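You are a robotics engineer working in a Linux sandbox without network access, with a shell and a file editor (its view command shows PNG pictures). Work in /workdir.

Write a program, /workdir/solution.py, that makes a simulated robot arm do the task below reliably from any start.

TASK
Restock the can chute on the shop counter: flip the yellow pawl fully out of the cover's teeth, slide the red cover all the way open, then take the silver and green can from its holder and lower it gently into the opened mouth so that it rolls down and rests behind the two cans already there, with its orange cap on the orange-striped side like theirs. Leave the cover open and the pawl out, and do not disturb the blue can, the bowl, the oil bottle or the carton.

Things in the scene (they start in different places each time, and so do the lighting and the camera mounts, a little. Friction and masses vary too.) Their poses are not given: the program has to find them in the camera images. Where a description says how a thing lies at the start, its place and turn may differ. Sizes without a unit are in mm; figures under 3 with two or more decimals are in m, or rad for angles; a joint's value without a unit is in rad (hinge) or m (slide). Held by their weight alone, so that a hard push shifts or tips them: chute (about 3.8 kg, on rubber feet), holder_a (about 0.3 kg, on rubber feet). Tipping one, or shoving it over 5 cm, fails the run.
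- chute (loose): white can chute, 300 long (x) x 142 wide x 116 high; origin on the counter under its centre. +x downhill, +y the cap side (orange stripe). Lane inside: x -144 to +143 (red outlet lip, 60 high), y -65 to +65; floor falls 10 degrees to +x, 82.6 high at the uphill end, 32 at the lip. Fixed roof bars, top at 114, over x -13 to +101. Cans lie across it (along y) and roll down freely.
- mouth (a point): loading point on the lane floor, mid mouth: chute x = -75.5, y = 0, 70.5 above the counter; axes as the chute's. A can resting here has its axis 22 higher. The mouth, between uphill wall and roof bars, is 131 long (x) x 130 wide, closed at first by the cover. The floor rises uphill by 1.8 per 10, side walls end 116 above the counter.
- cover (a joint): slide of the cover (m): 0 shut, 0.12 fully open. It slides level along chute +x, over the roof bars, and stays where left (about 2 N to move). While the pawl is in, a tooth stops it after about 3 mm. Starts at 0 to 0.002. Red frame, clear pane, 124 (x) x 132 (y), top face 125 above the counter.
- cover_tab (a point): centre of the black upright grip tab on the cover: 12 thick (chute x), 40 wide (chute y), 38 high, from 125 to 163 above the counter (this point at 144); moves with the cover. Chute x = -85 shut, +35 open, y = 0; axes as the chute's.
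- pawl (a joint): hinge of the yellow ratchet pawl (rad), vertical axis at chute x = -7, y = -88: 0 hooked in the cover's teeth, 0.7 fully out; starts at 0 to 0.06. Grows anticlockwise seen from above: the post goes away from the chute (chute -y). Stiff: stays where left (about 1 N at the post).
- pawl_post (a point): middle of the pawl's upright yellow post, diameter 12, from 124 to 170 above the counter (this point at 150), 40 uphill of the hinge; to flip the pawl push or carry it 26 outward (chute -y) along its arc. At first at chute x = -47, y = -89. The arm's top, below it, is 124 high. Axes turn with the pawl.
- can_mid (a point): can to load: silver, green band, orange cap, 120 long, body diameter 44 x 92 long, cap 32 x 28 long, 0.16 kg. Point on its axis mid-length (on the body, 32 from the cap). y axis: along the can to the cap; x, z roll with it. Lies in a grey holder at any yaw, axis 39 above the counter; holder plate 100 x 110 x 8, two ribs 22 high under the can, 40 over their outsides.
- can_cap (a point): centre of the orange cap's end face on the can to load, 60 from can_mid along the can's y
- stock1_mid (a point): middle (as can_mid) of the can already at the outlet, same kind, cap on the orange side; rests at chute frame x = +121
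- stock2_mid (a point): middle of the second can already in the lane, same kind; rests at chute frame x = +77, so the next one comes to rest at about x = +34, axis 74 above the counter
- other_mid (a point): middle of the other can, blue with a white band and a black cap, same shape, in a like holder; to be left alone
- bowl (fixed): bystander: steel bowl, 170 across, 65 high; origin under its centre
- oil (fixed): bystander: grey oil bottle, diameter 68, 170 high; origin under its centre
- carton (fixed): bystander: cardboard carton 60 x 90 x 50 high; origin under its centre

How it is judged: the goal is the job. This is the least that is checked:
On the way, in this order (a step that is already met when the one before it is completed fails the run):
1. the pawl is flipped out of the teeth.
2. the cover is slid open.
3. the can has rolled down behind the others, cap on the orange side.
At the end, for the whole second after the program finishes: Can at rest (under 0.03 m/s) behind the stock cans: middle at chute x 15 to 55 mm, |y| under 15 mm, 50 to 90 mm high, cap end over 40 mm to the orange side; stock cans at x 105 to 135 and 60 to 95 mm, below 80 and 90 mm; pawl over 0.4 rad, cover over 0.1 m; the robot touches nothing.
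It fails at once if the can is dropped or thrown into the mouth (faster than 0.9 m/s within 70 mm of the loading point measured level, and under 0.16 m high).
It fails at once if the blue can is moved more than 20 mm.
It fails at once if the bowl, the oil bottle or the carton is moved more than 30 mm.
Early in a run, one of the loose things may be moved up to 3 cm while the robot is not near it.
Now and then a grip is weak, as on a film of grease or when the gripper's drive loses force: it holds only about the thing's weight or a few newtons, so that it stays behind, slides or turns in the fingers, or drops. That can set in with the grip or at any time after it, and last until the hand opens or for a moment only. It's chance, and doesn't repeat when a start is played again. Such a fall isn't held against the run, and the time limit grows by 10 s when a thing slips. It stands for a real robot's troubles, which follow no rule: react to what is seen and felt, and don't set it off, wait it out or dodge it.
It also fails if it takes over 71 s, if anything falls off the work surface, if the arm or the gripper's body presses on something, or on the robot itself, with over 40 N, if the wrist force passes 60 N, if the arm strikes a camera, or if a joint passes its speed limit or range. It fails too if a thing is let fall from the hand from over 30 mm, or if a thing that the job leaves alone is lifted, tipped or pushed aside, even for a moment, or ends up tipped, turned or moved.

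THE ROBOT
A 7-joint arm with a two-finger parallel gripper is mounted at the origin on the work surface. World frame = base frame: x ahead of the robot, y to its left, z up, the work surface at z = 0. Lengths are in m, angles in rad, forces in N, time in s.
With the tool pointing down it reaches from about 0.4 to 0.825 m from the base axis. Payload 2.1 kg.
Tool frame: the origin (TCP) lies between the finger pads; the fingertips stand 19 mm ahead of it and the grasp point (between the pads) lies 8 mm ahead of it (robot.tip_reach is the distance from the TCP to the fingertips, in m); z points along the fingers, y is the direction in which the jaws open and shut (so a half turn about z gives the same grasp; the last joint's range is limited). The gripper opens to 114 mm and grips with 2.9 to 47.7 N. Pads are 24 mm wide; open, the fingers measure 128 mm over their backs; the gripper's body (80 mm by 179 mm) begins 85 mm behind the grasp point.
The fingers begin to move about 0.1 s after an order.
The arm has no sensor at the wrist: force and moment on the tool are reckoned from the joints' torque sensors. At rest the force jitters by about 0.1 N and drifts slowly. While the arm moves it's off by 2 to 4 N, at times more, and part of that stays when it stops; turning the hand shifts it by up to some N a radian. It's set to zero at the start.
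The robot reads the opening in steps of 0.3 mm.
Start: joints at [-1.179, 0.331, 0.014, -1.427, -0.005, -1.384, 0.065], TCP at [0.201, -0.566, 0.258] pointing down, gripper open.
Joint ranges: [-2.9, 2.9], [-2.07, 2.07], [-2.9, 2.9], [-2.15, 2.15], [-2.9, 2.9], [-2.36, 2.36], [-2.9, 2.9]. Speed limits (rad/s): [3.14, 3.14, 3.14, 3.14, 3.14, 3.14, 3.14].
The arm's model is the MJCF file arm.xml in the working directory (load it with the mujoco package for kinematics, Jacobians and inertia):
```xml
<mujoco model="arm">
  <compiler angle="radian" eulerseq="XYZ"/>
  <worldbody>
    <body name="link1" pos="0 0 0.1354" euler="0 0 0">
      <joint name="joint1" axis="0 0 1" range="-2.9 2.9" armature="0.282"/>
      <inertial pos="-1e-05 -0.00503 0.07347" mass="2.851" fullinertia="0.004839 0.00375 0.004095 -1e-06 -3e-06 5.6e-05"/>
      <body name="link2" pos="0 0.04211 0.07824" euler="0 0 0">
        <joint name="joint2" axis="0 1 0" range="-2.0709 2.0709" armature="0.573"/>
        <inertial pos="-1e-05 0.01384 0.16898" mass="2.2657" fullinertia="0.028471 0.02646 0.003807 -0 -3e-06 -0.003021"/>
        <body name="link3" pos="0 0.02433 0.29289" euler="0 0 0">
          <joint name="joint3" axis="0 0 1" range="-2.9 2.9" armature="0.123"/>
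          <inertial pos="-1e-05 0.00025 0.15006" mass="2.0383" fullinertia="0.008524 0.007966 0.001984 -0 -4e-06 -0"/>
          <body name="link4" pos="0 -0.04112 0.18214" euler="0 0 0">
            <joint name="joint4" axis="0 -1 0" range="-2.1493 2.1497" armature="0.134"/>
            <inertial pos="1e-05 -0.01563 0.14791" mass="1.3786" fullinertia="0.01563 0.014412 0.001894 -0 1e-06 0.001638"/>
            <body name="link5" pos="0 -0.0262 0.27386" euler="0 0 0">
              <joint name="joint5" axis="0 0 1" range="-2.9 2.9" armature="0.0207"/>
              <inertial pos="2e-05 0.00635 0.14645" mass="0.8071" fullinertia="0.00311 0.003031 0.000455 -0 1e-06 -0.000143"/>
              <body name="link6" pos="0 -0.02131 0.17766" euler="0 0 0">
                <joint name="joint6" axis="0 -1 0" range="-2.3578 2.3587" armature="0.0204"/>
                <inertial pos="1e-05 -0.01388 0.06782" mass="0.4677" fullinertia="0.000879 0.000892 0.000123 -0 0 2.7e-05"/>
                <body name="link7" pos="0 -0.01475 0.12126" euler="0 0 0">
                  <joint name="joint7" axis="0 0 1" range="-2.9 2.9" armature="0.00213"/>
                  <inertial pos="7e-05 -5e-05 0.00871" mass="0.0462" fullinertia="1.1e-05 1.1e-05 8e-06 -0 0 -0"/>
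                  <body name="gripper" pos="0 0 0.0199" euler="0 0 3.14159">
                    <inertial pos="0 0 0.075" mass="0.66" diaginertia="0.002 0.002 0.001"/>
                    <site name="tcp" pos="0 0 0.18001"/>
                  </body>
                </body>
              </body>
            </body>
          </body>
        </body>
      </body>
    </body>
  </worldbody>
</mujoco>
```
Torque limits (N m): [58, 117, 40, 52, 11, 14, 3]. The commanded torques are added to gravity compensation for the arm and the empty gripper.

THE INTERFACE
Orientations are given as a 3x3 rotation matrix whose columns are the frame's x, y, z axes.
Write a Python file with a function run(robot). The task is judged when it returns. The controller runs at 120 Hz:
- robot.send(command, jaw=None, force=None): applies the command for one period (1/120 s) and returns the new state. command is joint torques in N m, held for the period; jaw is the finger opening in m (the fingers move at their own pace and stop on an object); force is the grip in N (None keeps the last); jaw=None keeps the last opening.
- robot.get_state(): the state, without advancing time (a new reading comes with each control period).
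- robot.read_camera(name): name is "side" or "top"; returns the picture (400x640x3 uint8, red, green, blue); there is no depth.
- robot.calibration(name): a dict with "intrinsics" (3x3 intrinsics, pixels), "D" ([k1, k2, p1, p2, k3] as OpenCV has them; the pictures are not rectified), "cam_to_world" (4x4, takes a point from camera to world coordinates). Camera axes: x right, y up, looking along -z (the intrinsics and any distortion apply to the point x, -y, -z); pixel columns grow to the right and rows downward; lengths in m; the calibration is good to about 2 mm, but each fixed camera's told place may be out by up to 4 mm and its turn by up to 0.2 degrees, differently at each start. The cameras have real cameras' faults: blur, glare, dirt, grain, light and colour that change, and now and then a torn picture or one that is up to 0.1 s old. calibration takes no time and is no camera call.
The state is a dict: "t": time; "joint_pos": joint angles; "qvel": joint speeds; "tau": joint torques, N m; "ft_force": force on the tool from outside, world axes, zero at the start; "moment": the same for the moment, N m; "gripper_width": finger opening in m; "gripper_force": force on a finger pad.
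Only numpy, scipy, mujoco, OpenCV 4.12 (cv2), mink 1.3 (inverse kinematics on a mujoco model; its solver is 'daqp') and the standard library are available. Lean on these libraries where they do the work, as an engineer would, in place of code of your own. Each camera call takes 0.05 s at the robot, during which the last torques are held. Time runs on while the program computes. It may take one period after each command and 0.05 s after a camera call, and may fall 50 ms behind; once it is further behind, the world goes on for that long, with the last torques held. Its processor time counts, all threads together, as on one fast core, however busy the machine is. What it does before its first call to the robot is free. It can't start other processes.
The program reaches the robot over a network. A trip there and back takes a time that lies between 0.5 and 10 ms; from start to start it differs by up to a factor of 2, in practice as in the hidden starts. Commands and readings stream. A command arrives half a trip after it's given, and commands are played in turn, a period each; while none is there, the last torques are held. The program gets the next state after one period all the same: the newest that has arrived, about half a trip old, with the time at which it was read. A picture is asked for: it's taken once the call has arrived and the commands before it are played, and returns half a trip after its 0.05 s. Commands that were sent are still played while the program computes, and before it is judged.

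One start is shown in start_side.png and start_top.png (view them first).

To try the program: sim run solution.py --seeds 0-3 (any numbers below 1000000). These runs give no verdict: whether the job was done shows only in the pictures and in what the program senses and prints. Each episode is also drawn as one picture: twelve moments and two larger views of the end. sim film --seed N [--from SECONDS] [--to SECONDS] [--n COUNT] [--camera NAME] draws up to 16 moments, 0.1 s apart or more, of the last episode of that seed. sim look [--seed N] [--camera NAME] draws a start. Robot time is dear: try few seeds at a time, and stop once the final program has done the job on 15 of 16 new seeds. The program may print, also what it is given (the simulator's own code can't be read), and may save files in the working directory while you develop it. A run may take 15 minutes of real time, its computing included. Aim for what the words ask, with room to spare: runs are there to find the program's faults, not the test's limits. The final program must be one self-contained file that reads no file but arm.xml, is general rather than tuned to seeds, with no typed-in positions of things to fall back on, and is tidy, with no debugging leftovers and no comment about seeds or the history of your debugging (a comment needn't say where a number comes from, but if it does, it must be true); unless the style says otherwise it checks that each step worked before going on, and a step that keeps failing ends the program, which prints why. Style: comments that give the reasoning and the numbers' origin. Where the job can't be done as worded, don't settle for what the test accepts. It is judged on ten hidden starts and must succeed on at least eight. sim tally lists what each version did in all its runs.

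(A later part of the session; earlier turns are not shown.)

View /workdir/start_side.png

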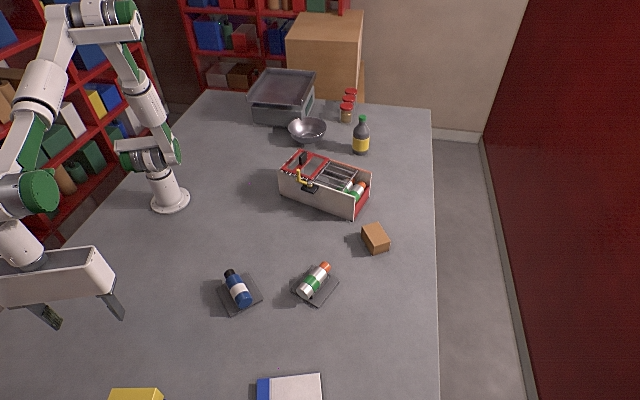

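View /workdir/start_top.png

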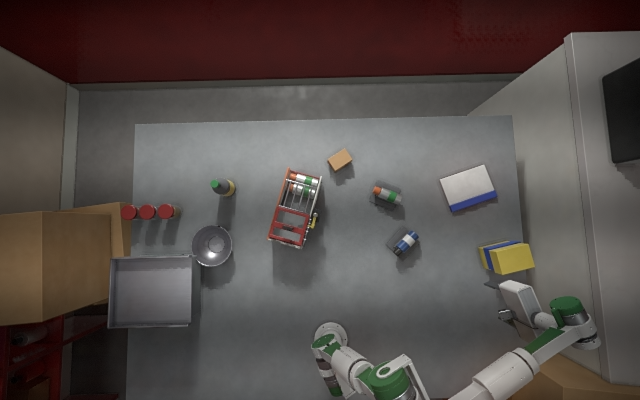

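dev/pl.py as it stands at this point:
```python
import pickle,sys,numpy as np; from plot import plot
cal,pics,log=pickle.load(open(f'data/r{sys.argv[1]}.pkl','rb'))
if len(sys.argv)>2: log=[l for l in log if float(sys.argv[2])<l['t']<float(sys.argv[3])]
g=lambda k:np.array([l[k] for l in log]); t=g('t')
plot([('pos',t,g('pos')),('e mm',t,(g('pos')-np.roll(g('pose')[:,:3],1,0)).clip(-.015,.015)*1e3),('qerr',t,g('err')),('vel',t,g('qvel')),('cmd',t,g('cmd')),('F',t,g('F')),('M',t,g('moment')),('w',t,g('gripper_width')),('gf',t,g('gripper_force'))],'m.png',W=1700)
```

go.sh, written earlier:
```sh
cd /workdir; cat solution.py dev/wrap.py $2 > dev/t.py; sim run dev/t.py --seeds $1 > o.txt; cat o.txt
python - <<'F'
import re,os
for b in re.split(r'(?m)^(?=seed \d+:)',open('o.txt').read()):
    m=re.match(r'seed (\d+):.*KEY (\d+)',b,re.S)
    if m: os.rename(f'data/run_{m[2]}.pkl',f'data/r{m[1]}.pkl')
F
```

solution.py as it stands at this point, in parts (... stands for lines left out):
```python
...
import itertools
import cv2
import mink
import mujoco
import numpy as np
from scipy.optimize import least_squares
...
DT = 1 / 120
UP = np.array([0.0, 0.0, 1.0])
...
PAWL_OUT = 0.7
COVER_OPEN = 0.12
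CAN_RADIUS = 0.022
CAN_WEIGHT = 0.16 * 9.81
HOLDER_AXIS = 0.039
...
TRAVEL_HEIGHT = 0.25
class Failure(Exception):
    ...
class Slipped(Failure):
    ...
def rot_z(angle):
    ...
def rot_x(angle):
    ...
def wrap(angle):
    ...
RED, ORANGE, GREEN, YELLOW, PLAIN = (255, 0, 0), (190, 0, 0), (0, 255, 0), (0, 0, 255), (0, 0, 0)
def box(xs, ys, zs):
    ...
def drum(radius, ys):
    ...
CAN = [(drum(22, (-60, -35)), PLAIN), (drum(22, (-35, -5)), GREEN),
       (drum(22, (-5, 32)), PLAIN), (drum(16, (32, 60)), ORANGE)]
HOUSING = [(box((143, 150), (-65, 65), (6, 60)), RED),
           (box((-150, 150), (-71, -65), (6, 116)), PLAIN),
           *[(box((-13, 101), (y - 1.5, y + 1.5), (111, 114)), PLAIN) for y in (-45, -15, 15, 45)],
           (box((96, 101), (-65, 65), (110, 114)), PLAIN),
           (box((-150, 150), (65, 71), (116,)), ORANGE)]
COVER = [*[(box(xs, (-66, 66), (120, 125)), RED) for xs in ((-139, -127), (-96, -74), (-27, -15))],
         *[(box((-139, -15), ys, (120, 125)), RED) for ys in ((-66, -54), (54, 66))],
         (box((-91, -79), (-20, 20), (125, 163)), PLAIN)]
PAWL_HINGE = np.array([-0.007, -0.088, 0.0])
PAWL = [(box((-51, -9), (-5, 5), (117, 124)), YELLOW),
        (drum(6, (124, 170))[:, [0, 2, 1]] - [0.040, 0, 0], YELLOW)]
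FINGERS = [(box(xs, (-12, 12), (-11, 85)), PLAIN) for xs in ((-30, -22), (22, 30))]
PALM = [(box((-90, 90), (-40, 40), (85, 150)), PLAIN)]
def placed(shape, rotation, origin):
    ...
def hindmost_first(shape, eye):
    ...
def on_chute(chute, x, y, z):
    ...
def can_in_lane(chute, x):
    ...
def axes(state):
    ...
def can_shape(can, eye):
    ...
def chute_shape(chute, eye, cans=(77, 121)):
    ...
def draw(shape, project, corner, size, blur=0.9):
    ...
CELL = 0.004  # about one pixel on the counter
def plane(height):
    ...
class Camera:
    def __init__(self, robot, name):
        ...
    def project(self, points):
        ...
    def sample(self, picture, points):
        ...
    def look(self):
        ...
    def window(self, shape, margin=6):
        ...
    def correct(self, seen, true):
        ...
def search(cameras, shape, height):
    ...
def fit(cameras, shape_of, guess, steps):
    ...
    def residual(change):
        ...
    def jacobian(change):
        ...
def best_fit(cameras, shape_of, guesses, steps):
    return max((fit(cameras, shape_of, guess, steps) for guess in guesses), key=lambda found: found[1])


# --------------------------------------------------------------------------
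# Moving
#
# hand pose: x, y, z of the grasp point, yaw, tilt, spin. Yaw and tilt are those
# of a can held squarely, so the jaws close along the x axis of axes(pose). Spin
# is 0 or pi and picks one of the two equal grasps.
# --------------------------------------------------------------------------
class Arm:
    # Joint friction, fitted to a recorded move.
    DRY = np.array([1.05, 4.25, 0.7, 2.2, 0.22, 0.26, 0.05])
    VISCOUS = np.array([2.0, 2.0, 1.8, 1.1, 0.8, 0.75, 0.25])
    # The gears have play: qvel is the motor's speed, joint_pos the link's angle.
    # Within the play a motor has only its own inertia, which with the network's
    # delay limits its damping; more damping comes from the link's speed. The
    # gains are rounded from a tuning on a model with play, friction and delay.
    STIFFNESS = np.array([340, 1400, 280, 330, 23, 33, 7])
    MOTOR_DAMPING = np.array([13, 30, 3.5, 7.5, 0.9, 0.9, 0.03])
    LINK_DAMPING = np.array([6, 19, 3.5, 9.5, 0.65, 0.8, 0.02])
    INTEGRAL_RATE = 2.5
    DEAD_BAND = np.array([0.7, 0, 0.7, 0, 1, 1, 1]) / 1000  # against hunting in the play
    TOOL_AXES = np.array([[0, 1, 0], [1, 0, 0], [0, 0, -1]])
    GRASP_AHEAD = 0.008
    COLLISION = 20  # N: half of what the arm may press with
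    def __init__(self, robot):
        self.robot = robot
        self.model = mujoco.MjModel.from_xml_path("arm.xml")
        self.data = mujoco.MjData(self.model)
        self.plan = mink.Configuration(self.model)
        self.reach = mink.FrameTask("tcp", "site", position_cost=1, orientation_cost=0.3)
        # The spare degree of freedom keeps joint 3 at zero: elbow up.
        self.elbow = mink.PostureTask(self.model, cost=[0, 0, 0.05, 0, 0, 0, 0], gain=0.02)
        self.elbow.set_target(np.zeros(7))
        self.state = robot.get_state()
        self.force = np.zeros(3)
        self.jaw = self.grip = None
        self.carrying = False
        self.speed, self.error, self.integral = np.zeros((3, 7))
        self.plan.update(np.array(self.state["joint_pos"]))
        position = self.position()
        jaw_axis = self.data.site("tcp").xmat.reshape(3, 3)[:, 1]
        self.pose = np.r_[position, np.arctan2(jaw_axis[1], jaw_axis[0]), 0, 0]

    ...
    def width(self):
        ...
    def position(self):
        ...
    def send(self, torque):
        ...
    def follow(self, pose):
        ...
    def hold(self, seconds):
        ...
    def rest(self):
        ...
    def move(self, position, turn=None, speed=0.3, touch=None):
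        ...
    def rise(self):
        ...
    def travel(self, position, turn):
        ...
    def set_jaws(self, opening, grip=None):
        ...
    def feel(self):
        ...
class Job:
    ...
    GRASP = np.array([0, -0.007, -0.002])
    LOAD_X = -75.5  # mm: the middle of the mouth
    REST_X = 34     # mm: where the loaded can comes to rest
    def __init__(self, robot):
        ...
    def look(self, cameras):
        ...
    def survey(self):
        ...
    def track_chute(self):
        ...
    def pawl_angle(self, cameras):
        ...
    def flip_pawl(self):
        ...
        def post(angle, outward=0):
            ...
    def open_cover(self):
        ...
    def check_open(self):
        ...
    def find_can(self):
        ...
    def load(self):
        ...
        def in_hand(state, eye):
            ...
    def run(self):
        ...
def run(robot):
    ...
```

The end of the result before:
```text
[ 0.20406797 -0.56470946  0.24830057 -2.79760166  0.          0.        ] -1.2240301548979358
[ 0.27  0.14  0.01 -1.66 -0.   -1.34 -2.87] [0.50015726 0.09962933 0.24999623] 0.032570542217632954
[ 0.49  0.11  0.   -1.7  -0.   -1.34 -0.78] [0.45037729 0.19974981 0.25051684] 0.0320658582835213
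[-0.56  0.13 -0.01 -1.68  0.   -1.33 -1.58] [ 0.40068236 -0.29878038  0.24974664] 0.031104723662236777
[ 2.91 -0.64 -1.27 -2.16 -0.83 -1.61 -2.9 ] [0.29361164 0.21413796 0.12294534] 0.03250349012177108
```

```bash
cd /workdir; sed -i 's/TOOL_AXES = np.array(\[\[0, 1, 0\], \[1, 0, 0\]/TOOL_AXES = np.array([[0, -1, 0], [-1, 0, 0]/; s/jaw_axis = self.data/jaw_axis = -self.data/' solution.py; bash dev/go.sh 0-1; python dev/pl.py 0
```

View /workdir/m.png

```text
seed 0: ran (38.05 s, 1.79 s of it while the program computed)
  peaks (forces smoothed over 0.04 s; joint_speed as a share of its limit): {'wrist_N': 11.28, 'joint_speed': 0.8}
  printed:
    0.2 survey (array([ 0.4884,  0.2132, -0.2937,  0.001 ,  0.03  ]), array([ 0.4836,  0.2135, -0.295 ,  0.001 ,  0.03  ])) (0.8914732, 0.8525797)
    3.2 track [ 0.0001  0.     -0.0016  0.      0.    ] 0.90501285
    6.7 pawl lag [-0.     -0.0036 -0.0003]
    8.5 pawl 0.7263474049649122
    10.4 tab -0.002825219081594678 0.039798
    10.8 tab -0.0028984791970876667 0.039798 19.925451278686523
    15.8 stop False -0.00033649020010769663 0.018000000000000054 0.012474
    19.8 survey (array([ 0.4852,  0.211 , -0.2932,  0.12  ,  0.7263]), array([ 0.485 ,  0.2111, -0.2943,  0.12  ,  0.7263])) (0.84770966, 0.8772058)
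    19.8 open [ 0.4848  0.2106 -0.2944  0.12    0.6985]
    19.8 can 0.9085928797721863 [(array([ 0.5226, -0.193 ,  0.039 , -1.6707,  0.    ]), 0.97708184), (array([ 0.5235, -0.1927,  0.039 , -1.6841,  0.    ]), 0.96392685)] (array([ 0.5229, -0.1928,  0.0386, -1.6715, -0.0125]), 0.96934116)
    24.4 at grasp [0.0006 0.0004 0.0006]
    25.0 held [0.0002 0.0066 0.0014] 0.043362000000000005 39.98037278652191
    28.6 inhand (array([ 0.002 ,  0.0024,  0.0014, -0.0245]), 0.56880707)
    31.2 down False [0.0002 0.0007 0.0001]
    35.9 survey (array([ 0.4848,  0.2106, -0.2941,  0.12  ,  0.6985]), array([ 0.4848,  0.2106, -0.2941,  0.12  ,  0.6985])) (0.8478673, 0.8737595)
    35.9 open [ 0.4848  0.2106 -0.2944  0.1202  0.693 ]
    35.9 KEY 483382
seed 1: ran (37.53 s, 1.62 s of it while the program computed)
  peaks (forces smoothed over 0.04 s; joint_speed as a share of its limit): {'wrist_N': 9.47, 'joint_speed': 0.64}
  printed:
    0.2 survey (array([0.5397, 0.1446, 0.3181, 0.001 , 0.03  ]), array([0.5455, 0.1374, 0.3102, 0.001 , 0.03  ])) (0.86110264, 0.8465967)
    3.0 track [ 0.0001 -0.0003 -0.0063  0.      0.    ] 0.894175
    6.5 pawl lag [ 0.0007 -0.003  -0.0006]
    8.3 pawl 0.7
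    10.2 tab -0.0022284231518039017 0.039798
    10.6 tab -0.0022752118533055387 0.039798 19.966059923171997
    15.6 stop False 0.0009090874687685858 0.018000000000000047 0.012474
    19.5 survey (array([0.5436, 0.1389, 0.3173, 0.12  , 0.7   ]), array([0.5436, 0.1393, 0.3125, 0.12  , 0.7   ])) (0.84218335, 0.8911928)
    19.5 open [0.5442 0.1391 0.3141 0.1197 0.7043]
    19.5 can 0.9231308698654175 [(array([ 0.4791, -0.3976,  0.039 , -0.1988,  0.    ]), 0.95165485), (array([ 0.4769, -0.3983,  0.039 , -0.2128,  0.    ]), 0.97731256)] (array([ 0.4774, -0.3985,  0.0384, -0.2139, -0.027 ]), 0.9609412)
    23.8 at grasp [0.0004 0.0003 0.0007]
    24.4 held [0.0008 0.0069 0.0013] 0.043956 5.87524987757206
    28.1 inhand (array([0.0096, 0.0207, 0.0013, 0.0337]), 0.6234602)
    30.7 down False [ 0.0007 -0.0007  0.0002]
    35.5 survey (array([0.5442, 0.1391, 0.3142, 0.1197, 0.7043]), array([0.5444, 0.1392, 0.3101, 0.1197, 0.7043])) (0.8438859, 0.8932838)
    35.5 open [0.5442 0.1391 0.3141 0.1196 0.7019]
    35.5 KEY 467461
seed 0 drawn, picture: /workdir/pics/film_28_0.png
seed 1 drawn, picture: /workdir/pics/film_28_1.png
2 run
```

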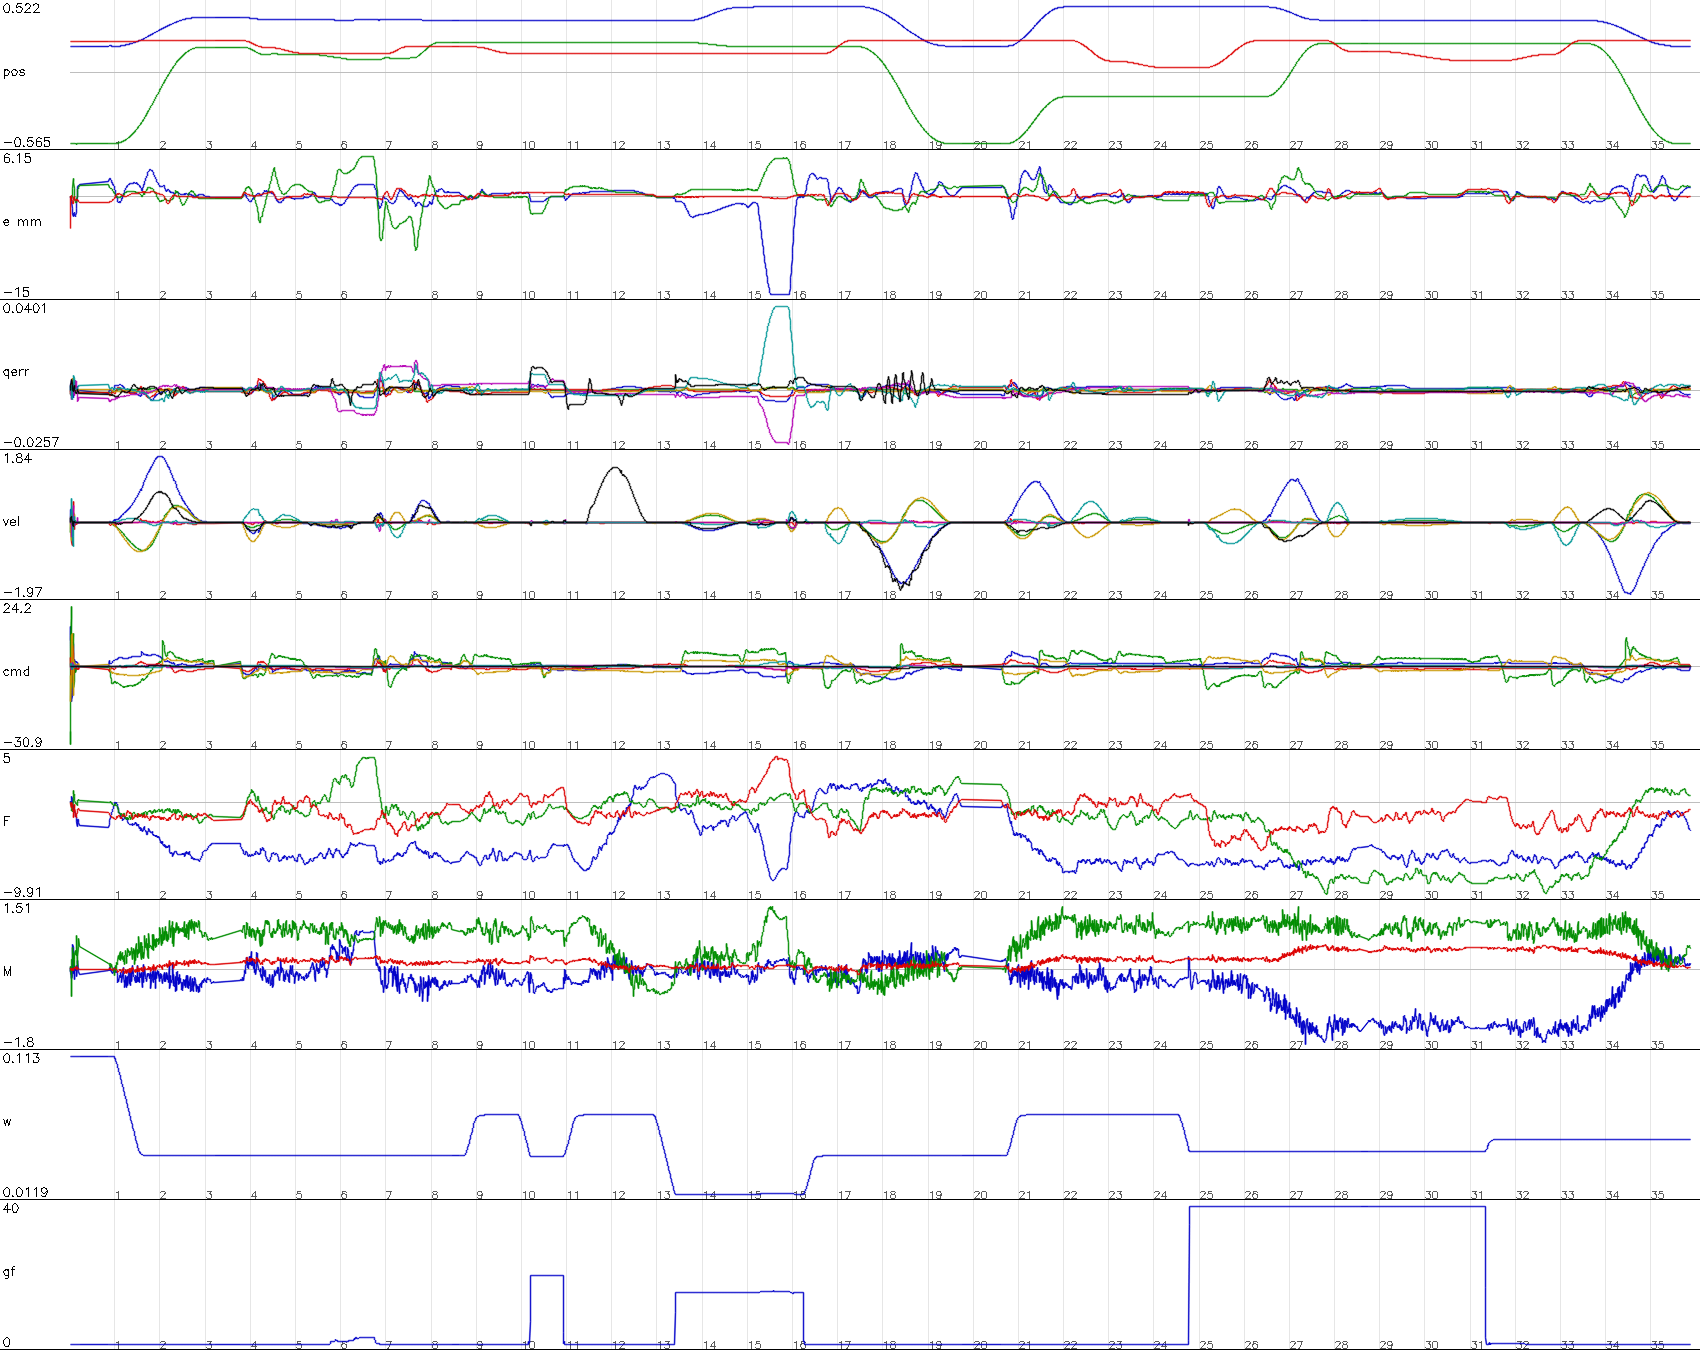

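View /workdir/pics/film_28_0.png

```bash
cd /workdir; python dev/pl.py 1 22 36; cat > dev/pics.py <<'E'
import pickle,sys,numpy as np,cv2
rows=[]
for s in sys.argv[2:]:
    cal,pics,log=pickle.load(open(f'data/r{s}.pkl','rb')); T=[]
    G=[pics[i:i+3] for i in range(0,len(pics),3)]
    for g in eval('G[%s]'%sys.argv[1]):
        t,n,_,ch,eye,pos,pose=g[0]; im=np.median([x[2] for x in g],0).astype(np.uint8)
        C=cal[n]['cam_to_world']; c=(np.r_[(ch if ch is not None else [.5,.15])[:2],.13]-eye)@(C[:3,:3]*[1,-1,-1]); u=(cal[n]['intrinsics']@c/c[2]).astype(int)
        z=cv2.resize(im[u[1]-50:u[1]+50,u[0]-60:u[0]+60,::-1],None,fx=5,fy=5,interpolation=cv2.INTER_CUBIC); cv2.putText(z,f'{s} {n} {t:.1f}',(5,20),0,.7,(0,255,255),2); T.append(z)
    rows.append(np.hstack(T))
cv2.imwrite('z.png',np.vstack(rows))
E
python dev/pics.py -3: 0 1
```

View /workdir/z.png

View /workdir/m.png

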